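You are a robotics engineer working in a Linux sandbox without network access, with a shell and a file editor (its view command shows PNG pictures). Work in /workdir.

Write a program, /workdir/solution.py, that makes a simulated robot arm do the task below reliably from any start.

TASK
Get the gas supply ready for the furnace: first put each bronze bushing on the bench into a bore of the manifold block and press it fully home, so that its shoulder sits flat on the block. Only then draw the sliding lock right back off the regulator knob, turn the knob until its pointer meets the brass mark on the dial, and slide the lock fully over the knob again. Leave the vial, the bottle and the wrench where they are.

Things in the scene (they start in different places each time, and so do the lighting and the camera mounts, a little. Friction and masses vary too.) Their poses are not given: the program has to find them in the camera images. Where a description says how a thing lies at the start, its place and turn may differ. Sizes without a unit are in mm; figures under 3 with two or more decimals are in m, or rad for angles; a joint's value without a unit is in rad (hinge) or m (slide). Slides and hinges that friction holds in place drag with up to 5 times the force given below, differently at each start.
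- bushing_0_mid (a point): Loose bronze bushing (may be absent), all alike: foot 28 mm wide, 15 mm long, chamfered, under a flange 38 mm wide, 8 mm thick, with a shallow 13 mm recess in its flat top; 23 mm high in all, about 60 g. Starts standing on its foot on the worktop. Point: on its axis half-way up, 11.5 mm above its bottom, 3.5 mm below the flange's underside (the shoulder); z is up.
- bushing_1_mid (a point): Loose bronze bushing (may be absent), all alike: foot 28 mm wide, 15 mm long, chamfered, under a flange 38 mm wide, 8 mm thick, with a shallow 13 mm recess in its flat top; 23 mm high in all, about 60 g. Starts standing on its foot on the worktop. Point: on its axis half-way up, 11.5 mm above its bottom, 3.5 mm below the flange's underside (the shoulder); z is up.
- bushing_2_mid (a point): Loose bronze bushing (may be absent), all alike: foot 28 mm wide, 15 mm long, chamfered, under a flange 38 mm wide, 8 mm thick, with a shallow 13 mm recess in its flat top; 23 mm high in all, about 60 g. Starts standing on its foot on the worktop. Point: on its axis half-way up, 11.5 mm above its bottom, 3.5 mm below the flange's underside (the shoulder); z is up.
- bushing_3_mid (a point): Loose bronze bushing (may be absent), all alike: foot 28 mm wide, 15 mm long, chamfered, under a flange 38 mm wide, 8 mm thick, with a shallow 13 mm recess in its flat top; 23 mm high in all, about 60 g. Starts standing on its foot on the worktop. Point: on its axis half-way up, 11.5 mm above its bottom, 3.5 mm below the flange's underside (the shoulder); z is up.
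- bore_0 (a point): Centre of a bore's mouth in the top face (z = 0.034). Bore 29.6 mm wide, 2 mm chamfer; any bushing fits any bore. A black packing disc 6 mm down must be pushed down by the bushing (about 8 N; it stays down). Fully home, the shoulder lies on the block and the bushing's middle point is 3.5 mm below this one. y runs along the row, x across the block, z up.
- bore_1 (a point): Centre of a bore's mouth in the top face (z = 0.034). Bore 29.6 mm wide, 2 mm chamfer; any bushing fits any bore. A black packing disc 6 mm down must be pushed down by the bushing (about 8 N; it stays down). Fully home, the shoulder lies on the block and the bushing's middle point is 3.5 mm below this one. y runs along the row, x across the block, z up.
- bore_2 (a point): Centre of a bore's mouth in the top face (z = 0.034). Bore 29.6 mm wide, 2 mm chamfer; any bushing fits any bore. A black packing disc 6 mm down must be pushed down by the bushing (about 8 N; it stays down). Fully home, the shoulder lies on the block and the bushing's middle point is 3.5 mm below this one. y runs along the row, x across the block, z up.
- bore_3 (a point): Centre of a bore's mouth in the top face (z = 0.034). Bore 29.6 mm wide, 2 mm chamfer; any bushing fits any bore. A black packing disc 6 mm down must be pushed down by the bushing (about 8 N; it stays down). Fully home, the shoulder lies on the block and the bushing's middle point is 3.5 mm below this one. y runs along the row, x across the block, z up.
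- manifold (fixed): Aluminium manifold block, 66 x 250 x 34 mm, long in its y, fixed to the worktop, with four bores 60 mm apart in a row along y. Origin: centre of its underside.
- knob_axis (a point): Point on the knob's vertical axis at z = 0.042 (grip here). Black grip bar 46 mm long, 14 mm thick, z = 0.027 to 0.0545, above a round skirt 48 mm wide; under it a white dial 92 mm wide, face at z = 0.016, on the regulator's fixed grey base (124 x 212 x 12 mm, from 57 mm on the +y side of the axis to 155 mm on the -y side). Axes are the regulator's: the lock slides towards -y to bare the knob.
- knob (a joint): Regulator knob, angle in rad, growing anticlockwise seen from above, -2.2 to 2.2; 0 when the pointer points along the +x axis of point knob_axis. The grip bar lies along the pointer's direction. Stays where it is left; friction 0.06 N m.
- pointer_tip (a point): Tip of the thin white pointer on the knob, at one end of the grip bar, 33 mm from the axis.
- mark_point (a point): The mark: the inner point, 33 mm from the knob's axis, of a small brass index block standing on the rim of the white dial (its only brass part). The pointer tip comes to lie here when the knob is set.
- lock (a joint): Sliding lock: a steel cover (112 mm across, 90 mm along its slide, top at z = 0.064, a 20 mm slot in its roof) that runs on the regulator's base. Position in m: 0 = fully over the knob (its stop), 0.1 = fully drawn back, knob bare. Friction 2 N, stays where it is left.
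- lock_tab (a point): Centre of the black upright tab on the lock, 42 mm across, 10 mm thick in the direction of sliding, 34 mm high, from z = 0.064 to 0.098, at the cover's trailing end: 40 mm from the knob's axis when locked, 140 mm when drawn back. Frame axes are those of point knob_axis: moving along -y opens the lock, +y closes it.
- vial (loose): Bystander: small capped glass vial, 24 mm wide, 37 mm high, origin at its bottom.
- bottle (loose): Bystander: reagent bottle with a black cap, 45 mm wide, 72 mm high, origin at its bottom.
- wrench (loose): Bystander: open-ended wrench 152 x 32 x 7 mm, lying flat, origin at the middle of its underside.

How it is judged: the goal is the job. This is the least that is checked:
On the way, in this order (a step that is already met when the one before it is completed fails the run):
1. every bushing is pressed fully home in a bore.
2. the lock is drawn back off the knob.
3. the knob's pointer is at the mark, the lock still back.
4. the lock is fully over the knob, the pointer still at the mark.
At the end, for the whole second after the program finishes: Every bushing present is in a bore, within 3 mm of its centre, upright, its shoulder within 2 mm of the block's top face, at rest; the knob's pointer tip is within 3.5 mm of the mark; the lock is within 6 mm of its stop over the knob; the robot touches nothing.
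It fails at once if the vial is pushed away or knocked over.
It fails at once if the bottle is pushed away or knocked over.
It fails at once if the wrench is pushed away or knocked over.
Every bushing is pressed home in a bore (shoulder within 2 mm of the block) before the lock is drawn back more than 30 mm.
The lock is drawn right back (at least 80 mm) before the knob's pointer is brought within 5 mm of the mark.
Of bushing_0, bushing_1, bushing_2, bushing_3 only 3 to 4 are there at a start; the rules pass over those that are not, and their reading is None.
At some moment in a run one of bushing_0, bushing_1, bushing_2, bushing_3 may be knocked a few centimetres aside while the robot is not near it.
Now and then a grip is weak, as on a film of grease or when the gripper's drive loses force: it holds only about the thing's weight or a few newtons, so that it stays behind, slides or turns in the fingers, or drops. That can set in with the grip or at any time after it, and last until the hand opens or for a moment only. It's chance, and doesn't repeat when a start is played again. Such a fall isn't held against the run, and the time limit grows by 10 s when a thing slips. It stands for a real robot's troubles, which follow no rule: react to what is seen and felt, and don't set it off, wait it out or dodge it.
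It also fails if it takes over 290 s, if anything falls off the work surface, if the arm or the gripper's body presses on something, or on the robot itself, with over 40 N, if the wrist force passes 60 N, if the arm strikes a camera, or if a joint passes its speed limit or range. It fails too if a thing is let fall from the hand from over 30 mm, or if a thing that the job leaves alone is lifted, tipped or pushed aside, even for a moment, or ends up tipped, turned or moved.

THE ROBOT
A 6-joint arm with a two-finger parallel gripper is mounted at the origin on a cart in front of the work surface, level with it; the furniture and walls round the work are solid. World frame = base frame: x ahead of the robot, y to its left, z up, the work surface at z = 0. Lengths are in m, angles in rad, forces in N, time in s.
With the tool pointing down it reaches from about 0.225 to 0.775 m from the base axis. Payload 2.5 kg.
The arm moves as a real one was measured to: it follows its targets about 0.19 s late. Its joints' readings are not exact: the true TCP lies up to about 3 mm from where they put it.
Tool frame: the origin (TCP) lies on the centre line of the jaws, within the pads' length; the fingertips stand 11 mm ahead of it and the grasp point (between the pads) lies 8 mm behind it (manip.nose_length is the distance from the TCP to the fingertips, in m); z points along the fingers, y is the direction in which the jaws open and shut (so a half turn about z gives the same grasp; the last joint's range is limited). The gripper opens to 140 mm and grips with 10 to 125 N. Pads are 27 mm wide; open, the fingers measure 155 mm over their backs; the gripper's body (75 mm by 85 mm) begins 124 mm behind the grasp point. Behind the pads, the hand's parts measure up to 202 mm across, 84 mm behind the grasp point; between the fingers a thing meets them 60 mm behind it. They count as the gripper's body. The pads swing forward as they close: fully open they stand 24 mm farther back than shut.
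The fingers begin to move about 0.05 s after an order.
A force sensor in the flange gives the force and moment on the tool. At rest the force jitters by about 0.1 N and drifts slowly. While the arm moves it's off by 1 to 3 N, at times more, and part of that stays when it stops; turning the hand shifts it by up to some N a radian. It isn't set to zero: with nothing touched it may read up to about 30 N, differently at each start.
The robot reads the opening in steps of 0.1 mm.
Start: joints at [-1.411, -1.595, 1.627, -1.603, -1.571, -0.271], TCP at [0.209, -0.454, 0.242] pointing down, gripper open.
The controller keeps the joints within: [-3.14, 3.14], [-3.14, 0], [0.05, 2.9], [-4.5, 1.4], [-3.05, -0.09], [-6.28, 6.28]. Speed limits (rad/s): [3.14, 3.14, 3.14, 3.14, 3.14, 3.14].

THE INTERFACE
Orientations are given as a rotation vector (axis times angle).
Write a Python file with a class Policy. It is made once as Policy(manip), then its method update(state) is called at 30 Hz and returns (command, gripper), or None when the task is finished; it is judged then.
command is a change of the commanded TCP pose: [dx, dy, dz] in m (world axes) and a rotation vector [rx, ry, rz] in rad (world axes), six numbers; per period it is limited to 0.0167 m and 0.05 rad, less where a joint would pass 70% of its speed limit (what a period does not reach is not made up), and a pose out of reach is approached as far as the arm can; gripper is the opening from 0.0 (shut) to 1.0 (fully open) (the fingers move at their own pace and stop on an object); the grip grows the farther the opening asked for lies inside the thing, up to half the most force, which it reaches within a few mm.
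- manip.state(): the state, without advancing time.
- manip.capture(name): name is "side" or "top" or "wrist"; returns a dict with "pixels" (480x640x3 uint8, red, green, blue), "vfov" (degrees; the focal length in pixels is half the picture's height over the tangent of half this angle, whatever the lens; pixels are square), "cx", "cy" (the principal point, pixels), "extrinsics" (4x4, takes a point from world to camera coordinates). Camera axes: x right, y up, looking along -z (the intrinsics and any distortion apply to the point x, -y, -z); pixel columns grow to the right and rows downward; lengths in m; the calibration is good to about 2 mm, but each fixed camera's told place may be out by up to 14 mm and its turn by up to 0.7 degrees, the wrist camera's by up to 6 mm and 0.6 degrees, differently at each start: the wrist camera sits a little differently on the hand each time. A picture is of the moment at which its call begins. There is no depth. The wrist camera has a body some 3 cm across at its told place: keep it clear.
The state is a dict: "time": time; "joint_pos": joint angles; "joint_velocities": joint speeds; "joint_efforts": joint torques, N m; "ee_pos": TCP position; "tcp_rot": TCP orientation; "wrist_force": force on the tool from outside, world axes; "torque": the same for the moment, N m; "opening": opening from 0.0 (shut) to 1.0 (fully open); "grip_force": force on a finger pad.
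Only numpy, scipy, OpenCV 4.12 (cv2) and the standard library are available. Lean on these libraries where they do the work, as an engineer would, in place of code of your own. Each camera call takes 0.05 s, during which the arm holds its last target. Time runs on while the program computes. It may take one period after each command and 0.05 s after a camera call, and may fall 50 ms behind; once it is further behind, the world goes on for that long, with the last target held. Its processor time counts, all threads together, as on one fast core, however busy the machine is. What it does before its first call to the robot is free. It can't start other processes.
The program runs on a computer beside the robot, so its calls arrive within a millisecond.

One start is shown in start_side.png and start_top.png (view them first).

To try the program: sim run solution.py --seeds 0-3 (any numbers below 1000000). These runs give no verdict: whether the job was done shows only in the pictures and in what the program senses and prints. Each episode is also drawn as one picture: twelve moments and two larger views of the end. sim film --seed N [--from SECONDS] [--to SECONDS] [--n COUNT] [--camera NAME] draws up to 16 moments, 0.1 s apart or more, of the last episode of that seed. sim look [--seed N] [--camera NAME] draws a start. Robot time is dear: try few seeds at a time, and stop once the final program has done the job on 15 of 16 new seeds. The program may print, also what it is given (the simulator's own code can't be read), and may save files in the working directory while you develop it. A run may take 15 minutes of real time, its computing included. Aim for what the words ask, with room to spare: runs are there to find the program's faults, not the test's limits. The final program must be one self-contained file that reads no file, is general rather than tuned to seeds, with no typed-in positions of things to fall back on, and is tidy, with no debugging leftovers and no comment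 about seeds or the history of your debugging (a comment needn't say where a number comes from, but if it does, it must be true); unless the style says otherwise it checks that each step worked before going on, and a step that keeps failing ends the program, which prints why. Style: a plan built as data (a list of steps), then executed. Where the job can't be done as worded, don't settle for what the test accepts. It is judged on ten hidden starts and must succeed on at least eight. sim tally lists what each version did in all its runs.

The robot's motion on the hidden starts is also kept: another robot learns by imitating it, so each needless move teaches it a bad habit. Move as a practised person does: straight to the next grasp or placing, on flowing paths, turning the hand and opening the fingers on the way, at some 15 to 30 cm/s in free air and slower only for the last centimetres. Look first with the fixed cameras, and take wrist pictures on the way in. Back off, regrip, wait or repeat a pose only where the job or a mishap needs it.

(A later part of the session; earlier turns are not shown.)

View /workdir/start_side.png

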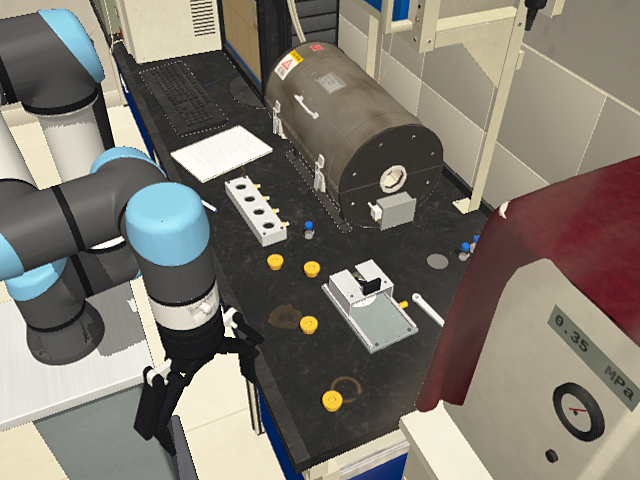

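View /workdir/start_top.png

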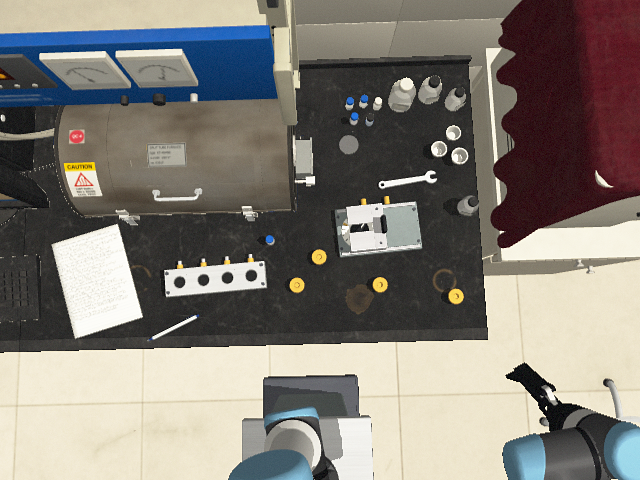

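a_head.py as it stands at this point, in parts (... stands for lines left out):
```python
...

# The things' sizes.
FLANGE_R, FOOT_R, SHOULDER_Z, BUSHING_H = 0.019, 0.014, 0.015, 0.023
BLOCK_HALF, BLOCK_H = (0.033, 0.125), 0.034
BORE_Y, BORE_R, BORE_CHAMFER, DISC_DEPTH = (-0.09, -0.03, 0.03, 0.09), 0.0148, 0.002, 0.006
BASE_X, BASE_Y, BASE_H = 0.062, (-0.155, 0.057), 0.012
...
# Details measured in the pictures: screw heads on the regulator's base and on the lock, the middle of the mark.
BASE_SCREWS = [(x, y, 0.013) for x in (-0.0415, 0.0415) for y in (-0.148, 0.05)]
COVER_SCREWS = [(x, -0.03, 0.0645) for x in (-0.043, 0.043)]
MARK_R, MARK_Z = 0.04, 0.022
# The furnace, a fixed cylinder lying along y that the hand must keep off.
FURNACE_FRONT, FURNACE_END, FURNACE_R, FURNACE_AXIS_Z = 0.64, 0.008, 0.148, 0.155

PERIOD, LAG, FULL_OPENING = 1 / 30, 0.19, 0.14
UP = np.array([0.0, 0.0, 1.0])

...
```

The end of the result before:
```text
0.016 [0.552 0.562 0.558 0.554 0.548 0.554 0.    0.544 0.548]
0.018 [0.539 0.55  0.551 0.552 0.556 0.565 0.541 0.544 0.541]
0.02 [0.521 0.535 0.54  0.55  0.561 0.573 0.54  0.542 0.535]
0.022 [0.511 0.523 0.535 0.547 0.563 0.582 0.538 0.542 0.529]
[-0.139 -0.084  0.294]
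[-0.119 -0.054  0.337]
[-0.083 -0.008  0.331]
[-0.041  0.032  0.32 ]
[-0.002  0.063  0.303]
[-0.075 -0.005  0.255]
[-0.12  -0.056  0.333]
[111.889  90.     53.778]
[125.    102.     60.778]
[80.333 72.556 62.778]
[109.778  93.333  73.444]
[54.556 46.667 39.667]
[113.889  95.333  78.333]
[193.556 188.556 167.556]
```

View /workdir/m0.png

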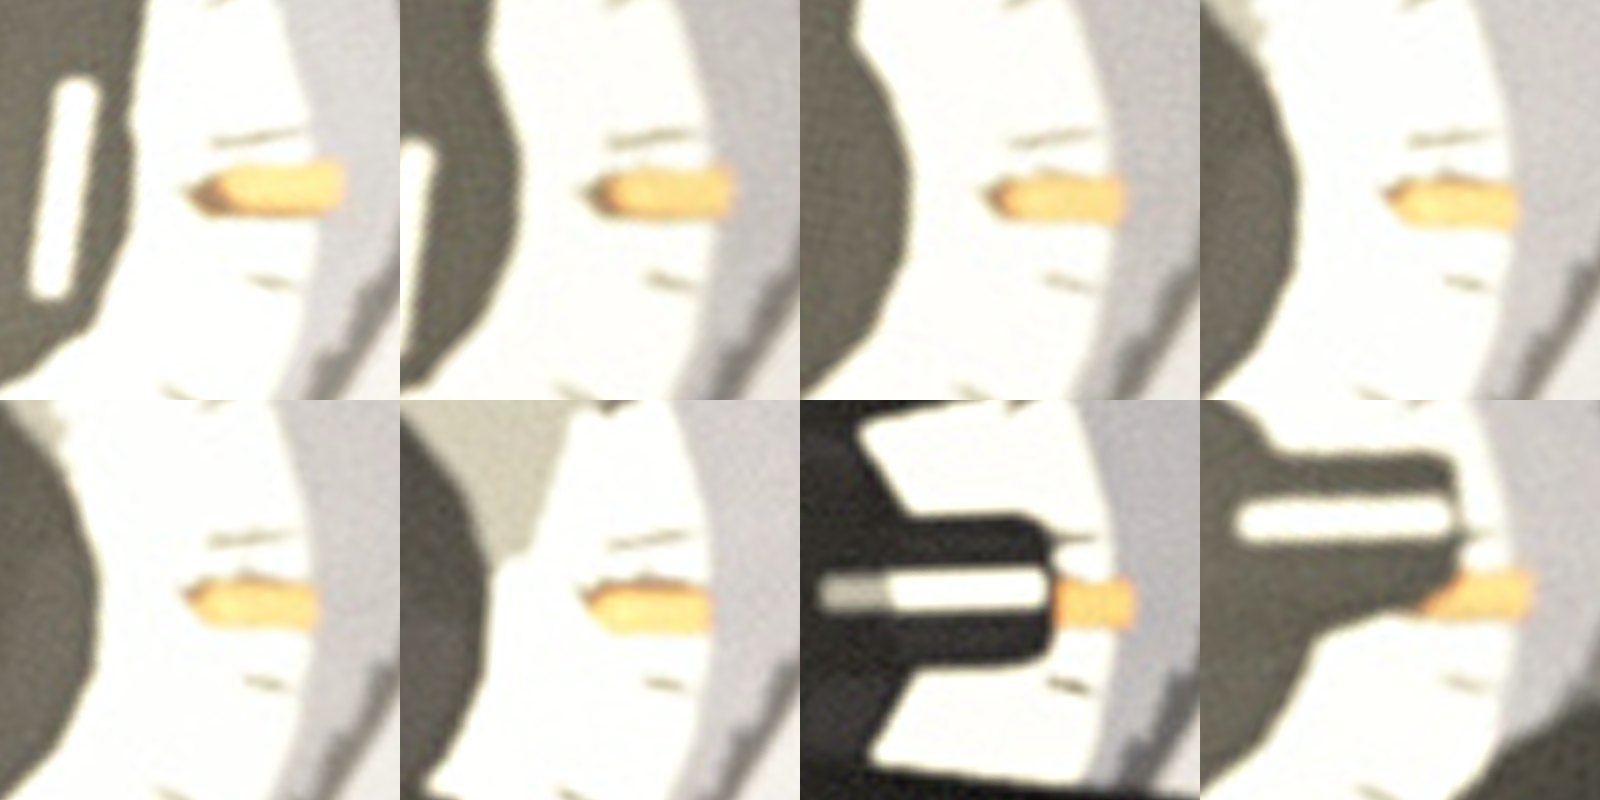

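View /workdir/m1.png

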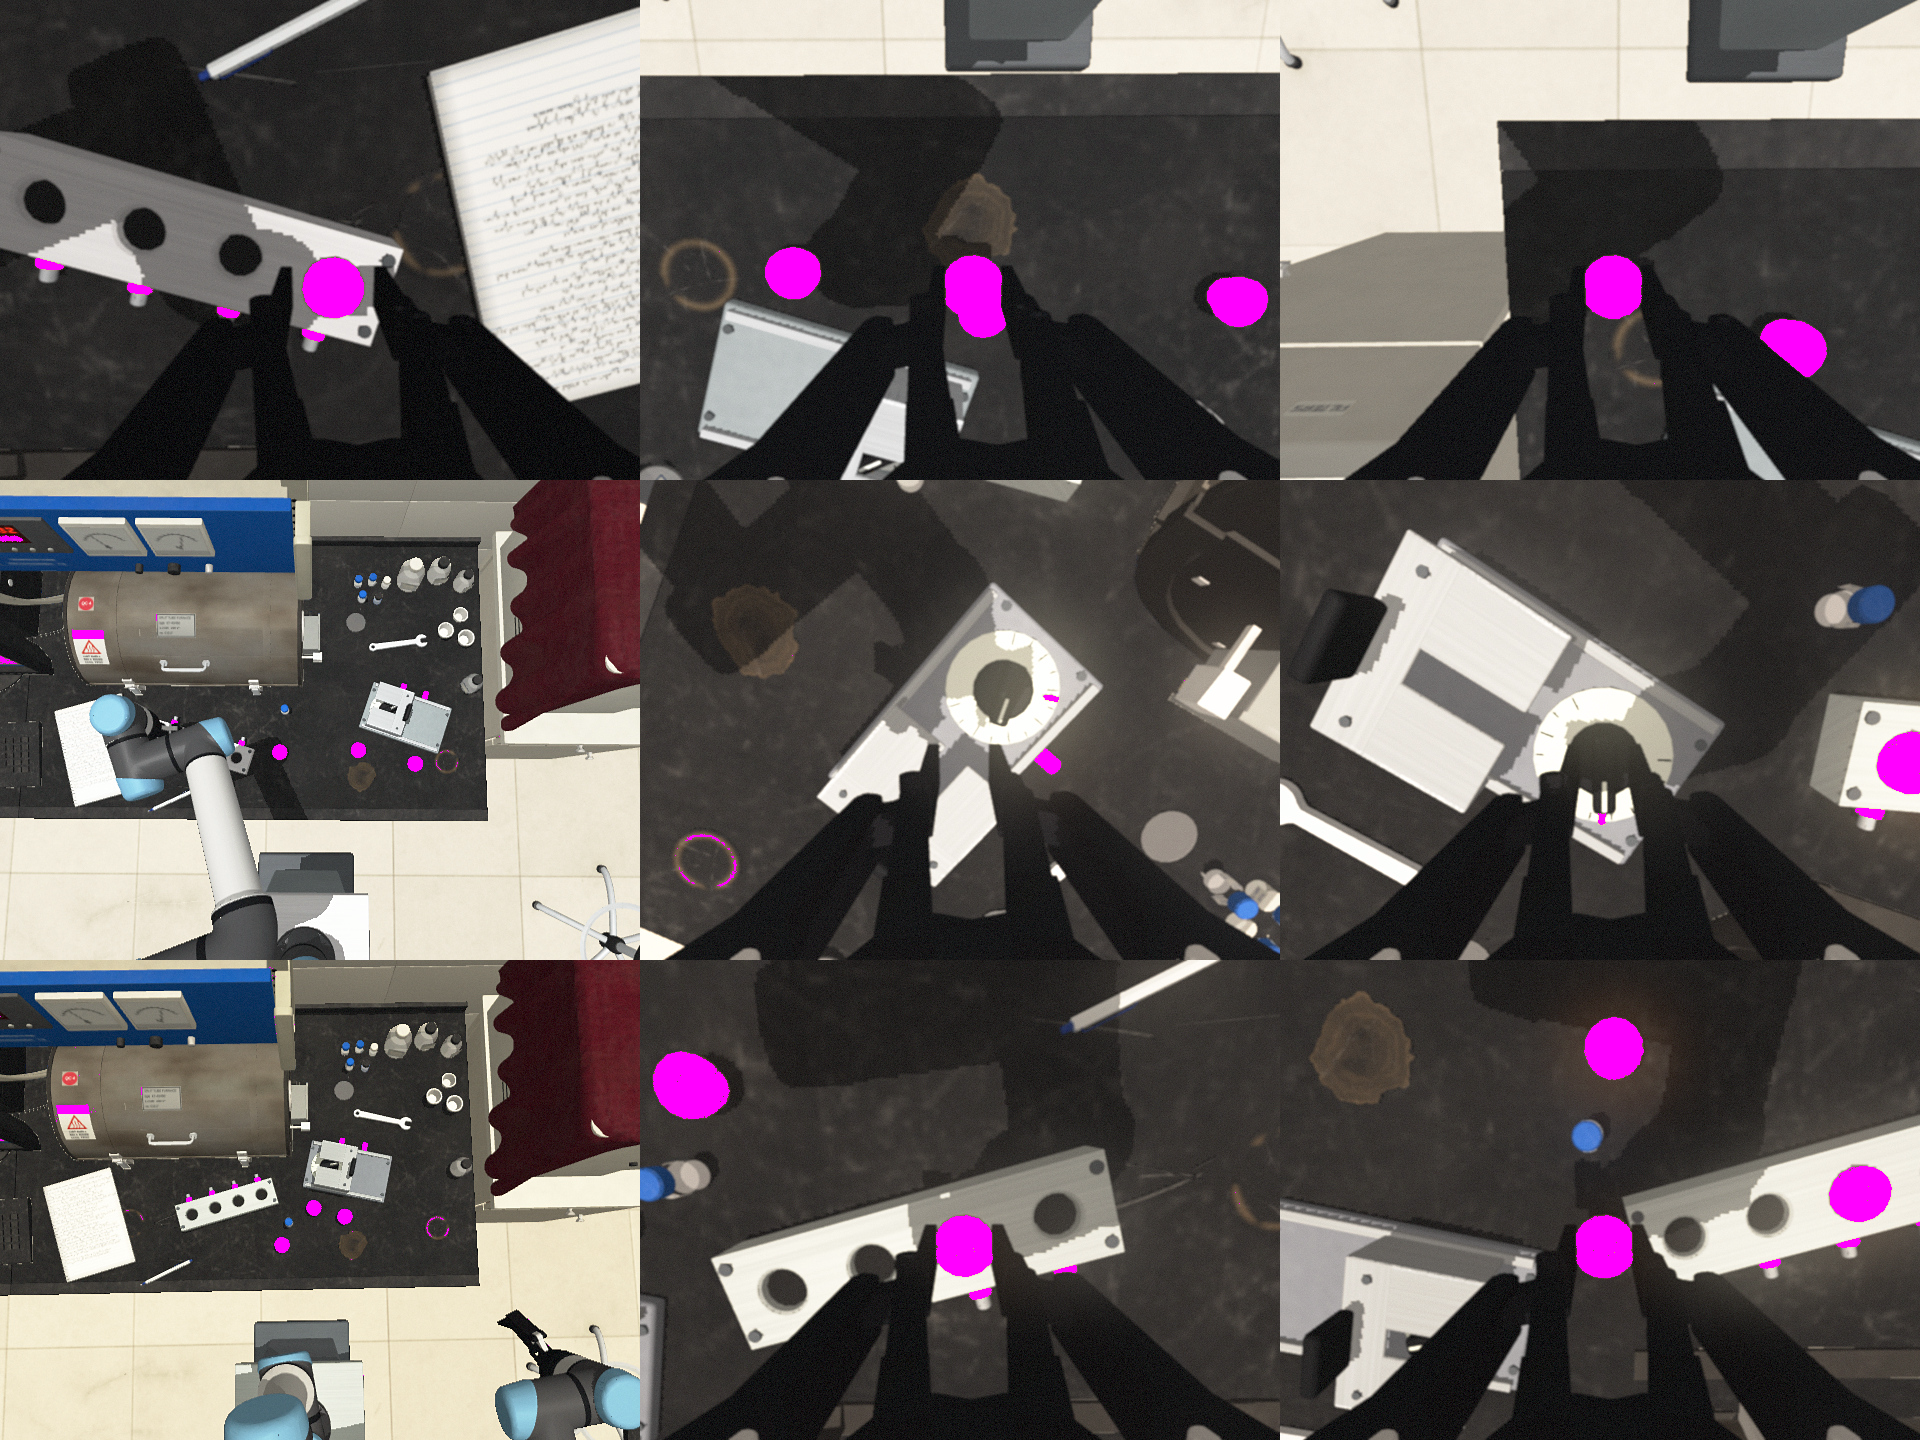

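```bash
cd /workdir; python3 - <<'E'
from ed import *
sub('a_head.py',"MARK_R, MARK_Z = 0.04, 0.022","MARK_R, MARK_Z = 0.0405, 0.0175")
sub('a_head.py',"# The furnace, a fixed cylinder lying along y that the hand must keep off.","# Fixed furniture that the hand must keep off: the furnace, a cylinder lying along y, and the corner of the hood.")
sub('a_head.py',"0.148, 0.155\n","0.148, 0.155\nHOOD_FRONT, HOOD_SIDE, HOOD_H = 0.54, -0.485, 0.52\n")
open('a_head.py','a').write('''def bushing_parts(tilt, direction):
    """Rim points of the flange and of the foot about the flange's centre, the top tilted towards `direction`."""
    rotation = Rotation.from_euler("ZY", [direction, tilt]).as_matrix()
    middle = (SHOULDER_Z + BUSHING_H) / 2
    return [np.concatenate([ring(radius, 20) + (z - middle) * UP for radius, z in rims]) @ rotation.T
            for rims in (((FLANGE_R, SHOULDER_Z), (FLANGE_R, BUSHING_H)),
                         ((FOOT_R - 0.0015, 0), (FOOT_R, 0.0015), (FOOT_R, SHOULDER_Z)))]


''')
between('b_see.py',"        self.brass = (","        self.slopes",'''        yellow, warm = self.green - self.blue, self.red - self.green
        self.brass = ((yellow > 22) & (yellow > 1.1 * warm) & (yellow + warm > 0.28 * self.red)).astype(np.uint8)
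''')
sub('b_see.py','cv2.getRectSubPix(self.brass, (7, 7), tuple(pixel)).mean() > 0.5','cv2.getRectSubPix(self.brass, (7, 7), tuple(pixel)).mean() > 0.5')
sub('b_see.py','''    def blobs(self, mask, least):
        contours, _ = cv2.findContours(mask.astype(np.uint8), cv2.RETR_EXTERNAL, cv2.CHAIN_APPROX_NONE)
        found = [(cv2.moments(c), c[:, 0].astype(float)) for c in contours if len(c) > 4]
        return [Blob(np.array([m["m10"], m["m01"]]) / m["m00"], m["m00"] + len(c) / 2, c)
                for m, c in found if m["m00"] >= least]
''','''    @staticmethod
    def blobs(mask, width):
        """The patches of a mask, without whatever is thinner than `width` pixels."""
        core = cv2.getStructuringElement(cv2.MORPH_ELLIPSE, (int(width) | 1,) * 2)
        mask = cv2.morphologyEx(mask.astype(np.uint8), cv2.MORPH_OPEN, core)
        contours, _ = cv2.findContours(mask, cv2.RETR_EXTERNAL, cv2.CHAIN_APPROX_NONE)
        return [Blob(np.array([m["m10"], m["m01"]]) / m["m00"], m["m00"] + len(c) / 2, c)
                for m, c in zip(map(cv2.moments, contours), contours) if m["m00"] > 0]
''')
sub('b_see.py','"pixel area points")','"pixel area contour")\nLie = namedtuple("Lie", "centre floor tilt direction")    # how a bushing lies; centre is that of its flange')
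sub('b_see.py',"view.blue - view.red > 70, (0.008 * scale) ** 2)","view.blue - view.red > 70, 0.008 * scale)")
between('b_see.py',"        grey = ((view","    def floor_at",'''        for blob in view.blobs((view.green > bench + 24) & (view.red - view.blue < 25), 0.016 * scale):
            point = view.locate(self.x, blob.pixel, BOTTLE_H / 3)
            if 0.023 < np.sqrt(blob.area) / scale < 0.07 and self.floor_at(point, 0.01) == 0 and within_reach(point):
                self.bystanders.append((blob.pixel, BOTTLE_H / 3, BOTTLE_R + 0.004, BOTTLE_H))

''')
sub('b_see.py',"class View:",'''def within_reach(point):
    on_furnace = point[0] > FURNACE_FRONT and point[1] > FURNACE_END
    return 0.25 < np.hypot(point[0], point[1]) < 0.85 and not on_furnace


def silhouette(outlines, shape, origin=(0, 0)):
    """A mask of the convex outlines (pixels) for a window of the picture."""
    mask = np.zeros(shape, np.uint8)
    for outline in outlines:
        cv2.fillConvexPoly(mask, cv2.convexHull(np.int32((outline - origin) * 16)), 1, cv2.LINE_8, 4)
    return mask


class View:''')
sub('b_see.py',"reach, slopes=None):","reach, slopes=None, facing=None):")
sub('b_see.py',"""        Returns the shift, its""","""        With `facing`, only the half of the outline on that side is used, at its given size.
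        Returns the shift, its""")
sub('b_see.py',"""        normals = tangents[:, ::-1] * (1, -1)
""","""        normals = tangents[:, ::-1] * (1, -1)
        if facing is not None:
            points, normals = points[normals @ facing > 0], normals[normals @ facing > 0]
        priors = np.diag([0.01, 0.01, 0.5 if facing is None else 100])
""")
sub('b_see.py',"+ np.diag([0.01, 0.01, 0.5]))","+ priors)")
sub('b_see.py',"(found.max(1) > 6)","(found.max(1) > 5)")
between('b_see.py',"        for blob in view.blobs(view.brass, 60)","    def relocate",'''        for blob in view.blobs(view.brass, 7):
            point = view.locate(self.x, blob.pixel, BUSHING_H)
            size = blob.area / (np.pi * (FLANGE_R * view.scale(self.x, point)) ** 2)
            if 0.6 < size < 1.7 and self.floor_at(point, 0.005) == 0 and within_reach(point):
                shift, noise, share, growth = view.match(view.project(self.x, point + ring(FLANGE_R)), True, 8)
                if share > 0.7 and abs(growth) < 1.0:
                    pixel = blob.pixel + shift
                    found.append((share, view.locate(self.x, pixel, BUSHING_H), pixel, noise))
        return [f[1:] for f in sorted(found, key=lambda f: -f[0])]

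    def add_bushing(self, view, point, pixel):
        first = self.LOCK.stop + 2 * len(self.bushings)
        self.bushings.append(Bushing(slice(first, first + 2)))
        self.relocate(view, self.bushings[-1], point, pixel)
        self.free_spots.append(point[:2])
        return self.bushings[-1]

''')
sub('b_see.py','''            first = 19 + 2 * len(self.bushings)
            self.bushings.append(Bushing(slice(first, first + 2)))
            self.relocate(view, self.bushings[-1], point, pixel)
''','''            self.add_bushing(view, point, pixel)
''')
sub('b_see.py',"        self.overview = None\n","        self.free_spots = []        # where bushings stood at the start\n        self.overview = None\n")
sub('b_see.py','if b.status == "loose" and b.floor == 0]','if b.status == "loose"]')
sub('b_see.py',"(row > FLANGE_R).all()\n","(b.floor or (row > FLANGE_R).all())\n")
sub('b_see.py',"        # One that a finger partly hides is still where it was.\n","        # One that a finger partly hides, or that stands on something, is looked for where it was.\n")
sub('b_see.py',"""                and self.track(view, lambda x: self.top_of(b, x), ring(FLANGE_R), True, 8, 0.5, 0.3)]
        apart[[b in seen for b in loose]] = 1""","""                and (b.floor or self.track(view, lambda x: self.top_of(b, x), ring(FLANGE_R), True, 8, 0.5, 0.3))]
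        apart[[b in seen or b.floor > 0 for b in loose]] = 1""")
between('b_see.py',"    def flange_near","    def put_in_bore",'''    def flange_pixel(self, view, top, like=None):
        """The pixel of a bushing's top that is near the point `top`, or None if there is none.

        It is measured on the rim's far side, where no wall shows. A bushing in the hand looks the same in every
        picture, so it may be expected as in an earlier one, `like`.
        """
        like = like or view
        pixel, below = like.project(self.x, np.array([top, top - 0.01 * UP]))
        shift, _, share, _ = view.match(like.project(self.x, top + ring(FLANGE_R)), True, 9,
                                        slopes_of(view.red - view.blue), pixel - below)
        return pixel + shift if share > 0.35 and view.brass_at(pixel + shift) else None

    def see_gripped(self, view, top):
        """Use that a gripped bushing lies on the jaws' centre line to correct the wrist camera sideways."""
        pixel = self.flange_pixel(view, top)
        if pixel is not None:
            expected, jacobian = self.expect(view, lambda x: top)
            self.fuse(jacobian, pixel - expected, np.diag([0.5, 30]) ** 2)
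        return pixel

    def seat_error(self, view, bore):
        """How far a bushing in this bore appears from its seated place, or None if none stands in it."""
        seated = self.bore(bore, z=BLOCK_H + BUSHING_H - SHOULDER_Z)
        for proud in (0, SHOULDER_Z - DISC_DEPTH):
            pixel = self.flange_pixel(view, seated + proud * UP)
            if pixel is not None:
                error = np.linalg.norm(view.locate(self.x, pixel, seated[2]) - seated)
                return error if error < 0.006 else None
        return None

    def stray(self, view, near):
        """The patch of bronze nearest to a point that is no known bushing, and roughly where it is; or None."""
        known = [view.project(self.x, self.top_of(b) - 0.004 * UP + 1.05 * part)
                 for b in self.bushings if b.status != "lost" for part in bushing_parts(0, 0)]
        scale = view.scale(self.x, view.locate(self.x, view.centre, FLANGE_R))
        found = []
        for blob in view.blobs(view.brass > silhouette(known, view.brass.shape), 0.017 * scale):
            point = view.locate(self.x, blob.pixel, 0.015)
            point = view.locate(self.x, blob.pixel, 0.015 + self.floor_at(point))
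            if blob.area > (0.02 * scale) ** 2 and within_reach(point):
                found.append((np.linalg.norm((point - near)[:2]), blob, point))
        return min(found, key=lambda f: f[0])[1:] if found else None

    def lie_of(self, view, blob, point):
        """How the bushing that makes this patch lies, or None if it cannot be told from here."""
        origin = blob.pixel.astype(int) - 60
        seen = cv2.drawContours(np.zeros((120, 120), np.uint8), [blob.contour], 0, 1, -1, offset=tuple(-origin))

        def fit(floor, tilt, direction):
            parts = bushing_parts(tilt, direction)
            centre = view.locate(self.x, blob.pixel, floor - np.concatenate(parts)[:, 2].min())
            for _ in range(2):
                shape = silhouette([view.project(self.x, centre + part) for part in parts], seen.shape, origin)
                m = cv2.moments(shape)
                miss = blob.pixel - origin - np.array([m["m10"], m["m01"]]) / m["m00"]
                centre = view.locate(self.x, view.project(self.x, centre) + miss, centre[2])
            return (shape & seen).sum() / (shape | seen).sum(), Lie(centre, floor, tilt, direction)

        floor = self.floor_at(point)
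        if floor == BLOCK_H and min(np.linalg.norm((self.bore(i) - point)[:2]) for i in range(len(BORE_Y))) < 0.008:
            floor -= DISC_DEPTH
        fits = [fit(floor, tilt, direction) for tilt in (0.5, LYING_TILT) for direction in np.arange(0, 6.2, 0.35)]
        best = max(fits, key=lambda f: f[0])[1]
        fits = [fit(floor, best.tilt, best.direction + d) for d in (-0.2, -0.1, 0, 0.1, 0.2)]
        fits += [(overlap + 0.01, lie) for overlap, lie in (fit(floor, 0, 0), fit(floor, np.pi, 0))]
        overlap, lie = max(fits, key=lambda f: f[0])
        print("   lie", [round(f[0], 3) for f in fits], lie)  # DEV
        return lie if overlap > 0.82 else None

''')
sub('a_head.py',"BLOCK_HALF, BLOCK_H =","LYING_TILT = np.arctan2(SHOULDER_Z - 0.0015, FLANGE_R - FOOT_R)     # of a bushing's axis when it lies on its side\nBLOCK_HALF, BLOCK_H =")
sub('b_see.py',"        self.moves = 0 ","        self.jammed = False         # whether pressing it has failed\n        self.moves = 0 ")

# ---- room
between('c_move.py',"        self.furnace = np.array","    def route",'''        furnace = [(x, y, z) for x, z in front for y in FURNACE_END + np.arange(0, 0.5, 0.025)]
        hood = [(HOOD_FRONT + max(d, 0), HOOD_SIDE + min(d, 0), HOOD_H) for d in np.arange(-0.2, 0.3, 0.025)]
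        self.furniture = np.array(furnace + hood)

    @staticmethod
    def gaps(points, poses, opening, loaded=False, up_to=1.0):
        """For each slice of the hand: its level distances [pose, point], and its underside above the fingertips."""
        pads, knuckles = opening / 2 + 0.01, opening / 2 + 0.035
        # Each slice: how far up the hand, its middle and half size towards the camera, its half size along the jaws.
        slices = [(0, 0, 0.0135, pads), (0.025, 0, 0.0135, pads), (0.05, 0, 0.02, knuckles), (0.075, 0, 0.02, knuckles),
                  (0.1, 0, 0.02, 0.068), (0.135, 0, 0.038, 0.043), (0.19, 0, 0.038, 0.043), (0.205, 0.072, 0.02, 0.028),
                  (0.25, 0, 0.038, 0.043), (0.3, 0, 0.05, 0.05), (0.37, 0, 0.07, 0.07)]
        if loaded:
            slices.append((-0.02, 0, FLANGE_R, FLANGE_R))
        offset = points[None, :, :2] - poses[:, None, :2]
        c, s = np.cos(poses[:, 3:4]), np.sin(poses[:, 3:4])
        x, y = offset[..., 0] * c + offset[..., 1] * s, abs(offset[..., 1] * c - offset[..., 0] * s)
        c, s = np.cos(poses[:, 4:5]), np.sin(poses[:, 4:5])
        for up, middle, half_x, half_y in slices:
            if up < up_to:
                yield np.maximum(abs(x - middle * c - up * s) - half_x, y - half_y), up * c - middle * s - half_x * abs(s)

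    def clearance(self, poses, opening, points=None):
        """The level distance, at each pose, from the hand to the nearest thing that reaches up to it."""
        points = np.r_[self.things, self.furniture] if points is None else points
        return np.min([np.where(points[:, 2] > poses[:, 2:3] + underside - 0.002, gap, 1).min(1)
                       for gap, underside in self.gaps(points, poses, opening)], 0)

    def headroom(self, poses, opening, loaded):
        """The lowest fingertip height, at each pose, that passes over everything with a margin."""
        near = (self.things[:, :2] > poses[:, :2].min(0) - 0.1) & (self.things[:, :2] < poses[:, :2].max(0) + 0.1)
        points = np.r_[self.things[near.all(1)], np.c_[poses[:, :2], 0 * poses[:, 0]]]
        return 0.012 + np.max([np.where(gap < 0.01, points[:, 2] - underside, 0).max(1)
                               for gap, underside in self.gaps(points, poses, opening, loaded, 0.11)], 0)

    def awkwardness(self, poses, opening):
        """A cost for poses that come close to something or that the arm can hardly take."""
        lean = np.sin(poses[:, 4:5]) * np.c_[np.cos(poses[:, 3]), np.sin(poses[:, 3])]
        wrist = np.linalg.norm(poses[:, :2] + 0.36 * lean, axis=1)
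        return (np.maximum(0.012 - self.clearance(poses, opening), 0) + np.maximum(abs(wrist - 0.53) - 0.21, 0)
                + np.maximum(abs(poses[:, 3] - np.mean(YAW_RANGE)) - np.ptp(YAW_RANGE) / 2, 0))

''')
sub('c_move.py',"self.furnace","self.furniture")
sub('c_move.py',"and the furnace.\"","and the furniture.\"")
sub('d_job.py',"room.furnace","room.furniture")

# ---- job
between('d_job.py',"        bores = sorted(range","            Step(\"draw the",'''        bores = sorted(range(len(BORE_Y)), key=lambda i: (self.lean_for(i), scene.bore(i)[1]))
        bores[:len(bushings)] = sorted(bores[:len(bushings)], key=lambda i: -scene.bore(i)[1])
        return [Step(f"seat bushing {number}", self.seat, (bushing, bores), 8)
                for number, bushing in enumerate(bushings, 1)] + [
            Step("make sure that no bushing is left", self.clear_bench, (bores,), 8),
''')
between('d_job.py',"    def seat(","    def take(",'''    def seat(self, bushing, bores):
        """Bring a bushing from wherever it is now to being fully home in the first free one of `bores`."""
        if bushing.status == "lost":
            yield from self.recover(bushing)
        if bushing.status == "loose":
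            bore = next(i for i in bores if all(b.bore != i for b in self.scene.bushings))
            yield from self.take(bushing, self.lean_for(bore))
            yield from self.insert(bushing, bore)
        if bushing.status == "entered":
            yield from self.press(bushing)

    def clear_bench(self, bores):
        scene = self.scene
        view = scene.capture("top")
        if all(b.status == "seated" for b in scene.bushings):
            for point, pixel, _ in scene.standing(view)[:len(BORE_Y) - len(scene.bushings)]:
                scene.add_bushing(view, point, pixel)
        for bushing in scene.bushings:
            yield from self.seat(bushing, bores)

''')
between('d_job.py',"        offset = (scene.top_of(bushing) - hand.tip)","        yield from self.fingers(BUSHING_OPENING)\n        error",'''        tip, yaw, gripped = hand.tip, hand.measured[3], scene.capture("wrist")
        top = tip + turn(yaw) @ ((scene.top_of(bushing) - tip) @ turn(yaw) * (1, 0, 1))
        pixel = scene.see_gripped(gripped, top)
        if pixel is None:
            pixel = gripped.project(scene.x, top)
        first = pixel.copy()

        def held_top():
            return gripped.locate(scene.x, pixel, top[2])

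        def watch(view):
            """Follow the bushing if it shifts in the fingers."""
            seen = scene.flange_pixel(view, held_top(), gripped)
            print(f"   {hand.time:.2f} in hand", None if seen is None else np.round(seen-first,2), np.round((held_top()-tip)@turn(yaw)*1000,2), round(hand.opening*1000,1), round(hand.grip_force,1), np.round(scene.bore(bore)*1000,1), scene.bores_seen == hand.time)  # DEV
            if seen is not None and np.linalg.norm(seen - pixel) > 1:
                pixel[:] = seen
            return seen is not None and np.linalg.norm(seen - first) < 1.5

        def guard(_):
            if not hand.holds(2 * FLANGE_R):
                raise Setback("the bushing slipped from the fingers")

        def goal():
            place = scene.bore(bore) - turn(INWARD - yaw) @ (held_top() - tip)
            return np.r_[place[:2], BLOCK_H + depth + 0.002, INWARD, lean]

        yield from self.travel(goal, Room(scene), drop=0.012, end_speed=0.015, watch=watch, guard=guard)
        slack = 0.002 if np.linalg.norm(pixel - first) < 1.5 else 0.006
        past = yield from self.push(-UP, SHOULDER_Z + 0.002, hand.resting_force(), 0.02, slack, held=2 * FLANGE_R)
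        firm = watch(scene.capture("wrist"))
''')
sub('d_job.py','bushing.status, bushing.bore = "lost", None','bushing.status, bushing.bore, bushing.jammed = "lost", None, True')
sub('d_job.py',"""            speed = creep if against > 20 else speed
            pose = hand.pose.copy()
""","""            pose = hand.pose.copy()
            if against > 16 and speed > creep:      # met sooner than expected: take back the command's lead
                pose[:3] -= max(left - ahead - against / 30000, 0) * direction if speed > 0.007 else 0
                speed = top_speed = creep
""")
sub('d_job.py',"    # The regulator.",'''    # A bushing that got away.

    def recover(self, bushing):
        """Find a lost bushing and, unless it stands in a bore or upright, stand it up on the bench."""
        scene = self.scene
        for _ in range(4):
            lie = yield from self.search()
            bore = min(range(len(BORE_Y)), key=lambda i: np.linalg.norm(scene.bore(i) - lie.centre))
            if lie.floor == BLOCK_H - DISC_DEPTH and lie.tilt < 0.6 and not bushing.jammed:
                scene.put_in_bore(bushing, bore, False)
                return
            bushing.jammed = False
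            if lie.tilt == 0:
                bushing.status, bushing.floor, bushing.seen = "loose", lie.floor, self.hand.time
                scene.reset(bushing.slot, lie.centre[:2], 0.002)
                return
            yield from self.tip_up(lie, min(lie.tilt, 1.4))
        raise Setback("the bushing cannot be stood up")

    def search(self):
        """Look for a stray bushing, from here if that will do, else from above it, and tell how it lies."""
        scene, hand = self.scene, self.hand
        yield from self.fingers(max(BUSHING_OPENING, hand.opening))
        near, misses = hand.tip, 0
        for _ in range(8):
            yield from self.arrive()
            found, view = yield from self.stray_at_rest(near)
            if found:
                lie = scene.lie_of(view, *found)
                overhead = hand.opening > 0.08 and np.linalg.norm((hand.tip - found[1])[:2]) < 0.05
                if lie and (lie.tilt == 0 or overhead):
                    return lie
            found = found or scene.stray(scene.capture("top"), near)
            if found:
                near = found[1]
                lookout = np.r_[near[:2], near[2] + 0.06 + 0.01 * misses, INWARD, 0]
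            else:       # rise for a wider view, then leave the top camera's view
                lookout = np.r_[near[:2], 0.2, INWARD, 0] if misses % 2 == 0 else np.r_[0.3, -0.25, 0.2, INWARD, 0]
            misses += 1
            if lookout[1] > FURNACE_END - 0.12:
                lookout[0] = min(lookout[0], FURNACE_FRONT - 0.055)
            room = Room(scene)
            lookout[2] = max(lookout[2], room.headroom(lookout[None], 0.1, False)[0])
            yield from self.travel(lambda: lookout, room, 0.1, drop=0, least=0.06)
            yield from self.fingers(0.1)
        raise Setback("the bushing is not to be found")

    def stray_at_rest(self, near):
        """What the wrist camera shows of a stray bushing once that has stopped rolling."""
        before = None
        for _ in range(25):
            view = self.scene.capture("wrist")
            found = self.scene.stray(view, near)
            if not found or (before and np.linalg.norm(found[1] - before[1]) < 0.0007):
                break
            before = found
            for _ in range(4):
                yield self.hand.hold()
        return found, view

    def tip_up(self, lie, angle):
        """Grip a fallen bushing, tip it by `angle` towards upright by leaning the hand, and set it on the bench."""
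        scene, hand = self.scene, self.hand
        room, inverted = Room(scene), lie.tilt == np.pi
        width = 2 * (FOOT_R if inverted else FLANGE_R)
        options = []
        for direction in np.arange(0, 6.2, 0.5) if inverted else [lie.direction]:
            for half_turns in range(-4, 2):
                for share in (0.2, 0.35, 0.5) if inverted else (0.2, 0.35, 0.5, 0.65):
                    yaw, lean = direction + half_turns * np.pi, share * angle * (-1) ** half_turns
                    tip = lie.centre - 0.005 * (turn(yaw) @ (np.sin(lean), 0, np.cos(lean)))
                    if inverted:        # by the foot, the pads' corners just above the flange
                        tip = lie.centre + (0.0065 + 0.0135 * abs(np.sin(lean))) * UP
                    options.append((*tip, yaw, lean, direction, lean - angle * (-1) ** half_turns))
        options = np.array(options)
        cost = (room.awkwardness(options[:, :5], width + 0.012) + 0.001 * abs(options[:, 3] - hand.pose[3])
                + 0.005 * abs(options[:, 5:].T[1]))
        grasp, (direction, lean) = np.split(options[cost.argmin()], [5])
        print("   tip up", np.round(grasp, 3), lean, cost.min())  # DEV
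        yield from self.travel(lambda: grasp, room, width + 0.014, drop=0.03)
        yield from self.grip(width, "bushing")

        held = attitude(grasp).inv().apply(np.concatenate(bushing_parts(lie.tilt, direction)) + lie.centre - grasp[:3])
        height = -attitude((0, 0, 0, 0, lean)).apply(held)[:, 2].min()
        spots = scene.free_spots + [lie.centre[:2]] * (lie.floor == 0)
        options = np.array([(*spot, height + 0.004, grasp[3] + yaw, lean) for spot in spots for yaw in np.arange(-3, 3.1, 0.5)])
        lowered = options * (1, 1, 0, 1, 1)
        cost = (room.awkwardness(options, 0.06) + np.maximum(0.01 - room.clearance(lowered * (1, 1, 1, 1, 0), 0.04, room.things), 0)
                + 0.001 * abs(options[:, 3] - grasp[3]) + 0.02 * np.linalg.norm(options[:, :2] - grasp[:2], axis=1))
        down = options[cost.argmin()]
        print("   down", np.round(down, 3), cost.min())  # DEV

        def guard(_):
            if not hand.holds(width):
                raise Setback("the bushing slipped from the fingers")

        yield from self.travel(lambda: down, room, guard=guard)
        yield from self.arrive()
        zero = hand.resting_force()
        while (hand.force - zero)[2] < 4 and hand.pose[2] > down[2] - 0.012:
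            yield hand.steer(hand.pose - (0, 0, 0.008 * PERIOD, 0, 0))
        print("   set down", hand.tip[2] - height, (hand.force - zero)[2])  # DEV
        yield hand.steer(hand.measured)
        yield from self.fingers(0.056)
        yield from self.shift(hand.pose + (0, 0, 0.035, 0, 0))

    # The regulator.''')
sub('d_job.py',"end_speed=0.0, watch=None","end_speed=0.0, least=0.0, watch=None")
sub('d_job.py',"loaded, drop, end_speed)","loaded, drop, end_speed, least)")
sub('d_job.py',"        The fingers take on","        It keeps above the height `least` between its ends. The fingers take on")
sub('c_move.py',"loaded, drop, end_speed):","loaded, drop, end_speed, lowest):")
sub('c_move.py',"least = self.headroom(poses, opening, loaded)","least = np.maximum(self.headroom(poses, opening, loaded), lowest)")
sub('d_job.py',"        self.mark = self.mark if mark is None else mark\n","        if mark is not None:\n            self.marks.append(mark)\n            self.mark = np.median(self.marks)\n")
sub('d_job.py',"        self.pointer = self.mark = None\n","        self.pointer = self.mark = None\n        self.marks = []\n")
E
sh mk.sh; python3 tv.py > o.txt; head -24 o.txt | cut -c1-150; tail -48 o.txt | awk '{printf "%s:%s ",$1,$2}'; sim run dev.py --seeds 0
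```

View /workdir/m0.png

```text
0.17786013499999997 [ 0.5951  0.1888 -0.137   0.5041 -0.1219 -0.0026  0.0191  0.3858 -0.2437  0.4888 -0.3256  0.4351 -0.0192  0.      0.    ]
2 0.042 [-0.0002  0.0008 -0.001 ] [ 0.5979  0.1847 -0.1324  0.508  -0.1262  0.0024  0.0203] [2, 2, -inf] -inf 2 (None, None)
3 0.029 [ 0.0005  0.0026 -0.0007] [ 0.5977  0.1879 -0.1322  0.5079 -0.123   0.0028  0.0202] [3, 3, -inf] -inf 3 (np.float64(-1.1103575958695302), None
4 0.026 [ 0.0007  0.0032 -0.0004] [ 0.5976  0.1892 -0.1322  0.5078 -0.1218  0.003   0.0203] [3, 4, -inf] -inf 4 (None, None)
5 0.027 [ 0.0004  0.0036 -0.0003] [ 0.5969  0.1894 -0.1316  0.5072 -0.1215  0.0042  0.0203] [3, 5, -inf] -inf 5 (np.float64(-1.117980673840652), None)
6 0.031 [ 0.0003  0.0035 -0.002 ] [ 0.5956  0.191  -0.1292  0.5065 -0.1213  0.0066  0.0198] [6, 6, 6] -inf 5 (None, None)
7 0.032 [ 0.0005  0.0029 -0.0021] [ 0.5949  0.1909 -0.1284  0.5061 -0.1216  0.0077  0.02  ] [7, 7, 6] -inf 7 (None, None)
8 0.04 [ 0.0007  0.0027 -0.0021] [ 0.5947  0.1907 -0.128   0.506  -0.1218  0.0084  0.0201] [8, 8, 8] -inf 8 (None, None)
9 0.04 [ 0.0008  0.0027 -0.0019] [ 0.5947  0.1906 -0.1281  0.506  -0.1218  0.0083  0.0202] [9, 8, 9] -inf 9 (None, None)
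10 0.032 [ 0.0007  0.0038 -0.0014] [ 0.5955  0.1901 -0.1293  0.5064 -0.122   0.0068  0.0202] [9, 8, 10] -inf 10 (np.float64(-1.1189868933469267), None
11 0.034 [ 0.0006  0.0032 -0.0011] [ 0.5953  0.1901 -0.1291  0.5064 -0.122   0.0071  0.0203] [9, 8, 11] -inf 11 (None, None)
12 0.03 [ 0.0006  0.0032 -0.0012] [ 0.5953  0.1901 -0.1292  0.5064 -0.1221  0.0071  0.0203] [9, 8, 12] -inf 11 (None, None)
13 0.027 [ 0.0006  0.0032 -0.0011] [ 0.5953  0.1901 -0.1291  0.5064 -0.1221  0.007   0.0203] [9, 8, 13] -inf 13 (np.float64(-1.1185232648340753), None
14 0.025 [ 0.0005  0.0031 -0.0011] [ 0.5954  0.1909 -0.1284  0.5063 -0.1222  0.0074  0.0202] [9, 8, 14] 14 13 (np.float64(-1.1371774047584502), np.flo
15 0.023 [ 0.0005  0.003  -0.0011] [ 0.5954  0.1909 -0.1284  0.5062 -0.1223  0.0076  0.0202] [9, 8, 15] 15 13 (np.float64(-1.1427908069372978), np.flo
16 0.017 [ 0.0005  0.003  -0.001 ] [ 0.5954  0.1911 -0.128   0.5062 -0.1223  0.0076  0.0202] [9, 8, 15] 16 13 (None, None)
17 0.031 [ 0.0004  0.0027 -0.0011] [ 0.5952  0.1911 -0.1278  0.5061 -0.1222  0.0078  0.0201] [9, 8, 17] 17 17 (np.float64(-1.1517520112938466), np.flo
18 0.041 [ 0.0002  0.0027 -0.0007] [ 0.5952  0.1911 -0.1276  0.5061 -0.1222  0.0077  0.0201] [18, 18, 18] 18 18 (np.float64(-1.1328692889382834), None
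21 0.039 [ 0.0004  0.0026 -0.0007] [ 0.595   0.1911 -0.1275  0.5061 -0.1221  0.008   0.0201] [21, 21, 21] 21 21 (np.float64(-1.1109518196866626), None
22 0.034 [ 0.0006  0.0025 -0.0009] [ 0.595   0.1911 -0.1275  0.5061 -0.1221  0.0082  0.02  ] [22, 22, 22] 21 22 (np.float64(-1.1081433256764939), None
23 0.023 [ 0.0005  0.0025 -0.0007] [ 0.5949  0.1911 -0.1275  0.5061 -0.1222  0.0083  0.02  ] [22, 22, 23] 21 22 (np.float64(-1.1111912692183656), np.f
24 0.016 [ 0.0005  0.0025 -0.0007] [ 0.5949  0.1911 -0.1275  0.5061 -0.1222  0.0083  0.02  ] [22, 22, 24] 21 22 (None, None)
[0.0003 0.0003 0.0002 0.0007 0.0005 0.0004 0.0058 0.0061 0.0021 0.0044 0.0041 0.0015 0.0003 0.0003 0.0019 0.0002 0.0002 0.0008 0.0001 0.0002 0.0002 0.
 0.0002 0.0002 0.0002 0.0002 0.0002]
0:4 1:3 2:4 3:4 4:4 5:3 6:4 7:3 8:3 9:3 10:4 11:3 12:4 13:4 14:4 15:3 16:3 17:3 18:4 19:4 20:3 21:3 22:4 23:3 24:3 25:4 26:4 27:3 28:3 29:3 30:4 31:3 32:4 33:3 34:3 35:4 36:4 37:3 38:3 39:4 40:3 41:4 42:4 43:4 44:4 45:4 46:4 47:3 seed 0: ran (44.43 s, 0.17 s of it while the program computed)
  peaks (forces smoothed over 0.04 s; joint_speed as a share of its limit): {'wrist_N': 20.22, 'joint_speed': 0.45}
  printed:
       take at [ 0.43  -0.387  0.018 -3.142  0.   ] gap 0.040
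       grip 32.9 61.6
       3.82 in hand [-0.05 -0.06] [-0.61 -0.08  4.8 ] 32.9 61.3 [539.  346.9  34. ] False
       4.13 in hand [ 0.2  -0.12] [-0.6  -0.07  4.8 ] 32.9 61.3 [539. 347.  34.] False
       4.45 in hand [0.11 0.02] [-0.56 -0.08  4.8 ] 32.9 61.4 [538.6 346.9  34. ] False
       4.77 in hand [ 0.13 -0.05] [-0.09 -0.16  4.8 ] 32.9 61.4 [537.1 347.   34. ] False
       5.08 in hand None [-0.07 -0.08  4.8 ] 32.9 61.4 [536.6 346.2  34. ] False
       5.40 in hand [ 0.1  -0.06] [-0.04  0.03  4.8 ] 32.9 61.4 [536.7 346.1  34. ] False
       5.72 in hand [ 0.17 -0.08] [ 0.07 -0.03  4.8 ] 32.9 61.4 [536.3 346.7  34. ] True
       6.03 in hand [ 0.23 -0.15] [0.28 0.03 4.8 ] 32.9 61.4 [536.  346.9  34. ] True
       6.35 in hand [ 0.13 -0.14] [0.24 0.04 4.8 ] 32.9 61.4 [536. 347.  34.] True
       6.67 in hand [ 0.27 -0.16] [0.22 0.05 4.8 ] 32.9 61.4 [535.9 347.1  34. ] True
       push: left 0.17 drag 6.9 against 18.2 side [-6.3 -3.2  0. ] open 32.9
       8.62 in hand [-0.14 -1.13] [0.22 0.05 4.8 ] 32.9 63.0 [535.9 347.1  34. ] False
       seat error 0.0002854904357496536
      8.8 s  done: seat bushing 1
       take at [ 0.474 -0.275  0.018 -3.142  0.   ] gap 0.016
       grip 33.0 61.4
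       12.70 in hand [-0.21  0.01] [-0.17 -0.13  4.82] 32.9 61.3 [518.8 289.5  34. ] False
       13.02 in hand [-0.19  0.06] [-0.15 -0.13  4.82] 32.9 61.4 [518.8 289.5  34. ] False
       13.33 in hand [-0.14  0.01] [-0.12 -0.08  4.82] 32.9 61.4 [518.8 289.5  34. ] False
       13.65 in hand [-0.42  0.15] [-0.11 -0.1   4.82] 32.9 61.4 [518.8 289.5  34. ] False
       13.97 in hand [-0.15  0.07] [-0.08 -0.1   4.82] 32.9 61.4 [518.8 289.5  34. ] True
       14.28 in hand [-0.28  0.08] [-0.1  -0.15  4.82] 32.9 61.4 [518.7 289.5  34. ] True
       14.60 in hand [-0.35  0.13] [-0.11 -0.1   4.82] 32.9 61.4 [518.7 289.5  34. ] True
       14.92 in hand [ 0.01 -0.11] [-0.11 -0.08  4.82] 32.9 61.4 [518.7 289.6  34. ] True
       push: left 0.15 drag 7.2 against 18.0 side [-6.6 -2.9  0. ] open 32.9
       16.80 in hand [-0.55 -0.99] [-0.11 -0.08  4.82] 32.9 63.0 [518.7 289.6  34. ] False
       seat error 0.0003294171304516188
     17.0 s  done: seat bushing 2
       take at [ 0.507 -0.132  0.018 -3.142  0.   ] gap 0.029
       grip 32.9 61.2
       20.12 in hand [-0.09  0.11] [-0.31 -0.    4.85] 32.9 61.3 [501.6 232.1  34. ] False
       20.43 in hand [-0.01  0.02] [-0.24  0.01  4.85] 32.9 61.4 [501.6 232.1  34. ] False
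       20.75 in hand [-0.    0.07] [-0.21  0.    4.85] 32.9 61.4 [501.6 232.1  34. ] False
       21.07 in hand [0.01 0.02] [-0.22 -0.02  4.85] 32.9 61.4 [501.6 232.1  34. ] True
       21.38 in hand [ 0.03 -0.14] [-0.24  0.01  4.85] 32.9 61.4 [501.6 232.1  34. ] True
       21.70 in hand [-0.2  -0.19] [-0.24  0.02  4.85] 32.9 61.4 [501.6 232.1  34. ] False
       push: left 0.15 drag 6.5 against 17.3 side [-7.1 -2.1  0. ] open 32.9
       23.45 in hand [-0.14 -0.99] [-0.24  0.02  4.85] 32.9 63.0 [501.6 232.1  34. ] False
       seat error 0.0003417200324592629
     23.6 s  done: seat bushing 3
       take at [ 0.5    0.066  0.018 -3.142  0.   ] gap 0.031
       grip 32.9 61.1
       25.82 in hand [-0.06 -0.  ] [-0.2  -0.03  4.78] 32.9 61.3 [484.6 174.5  34. ] True
       26.13 in hand [ 0.03 -0.01] [-0.2  -0.04  4.78] 32.9 61.3 [484.6 174.5  34. ] True
       26.45 in hand [-0.15 -0.2 ] [-0.2  -0.04  4.78] 32.9 61.4 [484.6 174.5  34. ] False
       push: left 0.01 drag 6.9 against 17.5 side [-6.5 -1.1  0. ] open 32.9
       28.20 in hand [-0.11 -0.98] [-0.2  -0.04  4.78] 32.9 63.0 [484.6 174.5  34. ] False
       seat error 0.00028673839322648596
     28.4 s  done: seat bushing 4
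     28.4 s  done: make sure that no bushing is left
       grip 7.6 63.7
       push: left -0.75 drag 7.0 against 17.6 side [-2.2  0.7  6.8] open 7.6
       lock 0.0007458244068264119 0.1003750396004663 True
     33.9 s  done: draw the lock back
       33.93 dial -0.8139428727529956 -0.06611109331611109 [ 0.6083 -0.2078 -0.3261  0.1004]
       34.17 dial -0.8159160554516216 -0.06898931840754496 [ 0.6083 -0.2078 -0.3261  0.1005]
       34.48 dial -0.8256017273569265 -0.07066911706863666 [ 0.6083 -0.2078 -0.3258  0.1004]
       34.80 dial -0.8229184221720338 -0.08049291554182592 [ 0.6082 -0.2077 -0.3256  0.1004]
       35.12 dial -0.8149097312105202 -0.08710040727170787 [ 0.608  -0.2077 -0.3254  0.1004]
       35.43 dial -0.7972115943999656 -0.08579863622584005 [ 0.6078 -0.2077 -0.3254  0.1005]
       grip 11.2 63.1
       knob force [2.4 1.6 5. ] 0.01122
       37.58 dial -0.0986077672575365 None [ 0.6078 -0.2077 -0.3254  0.1005]
     37.6 s  done: turn the knob to the mark
       grip 7.6 63.7
       push: left -0.84 drag 7.6 against 17.9 side [-1.2  0.4  0.9] open 7.5
       lock 0.0008361469195771465 0.00020216711122812134 True
     42.2 s  done: slide the lock over the knob
     42.9 s  done: withdraw
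    d/run_510304.pkl [ 0.0022 -0.0047  0.0017 -0.0004  0.0087  0.0072]
seed 0 drawn, picture: /workdir/pics/film_10_0.png
1 run
```

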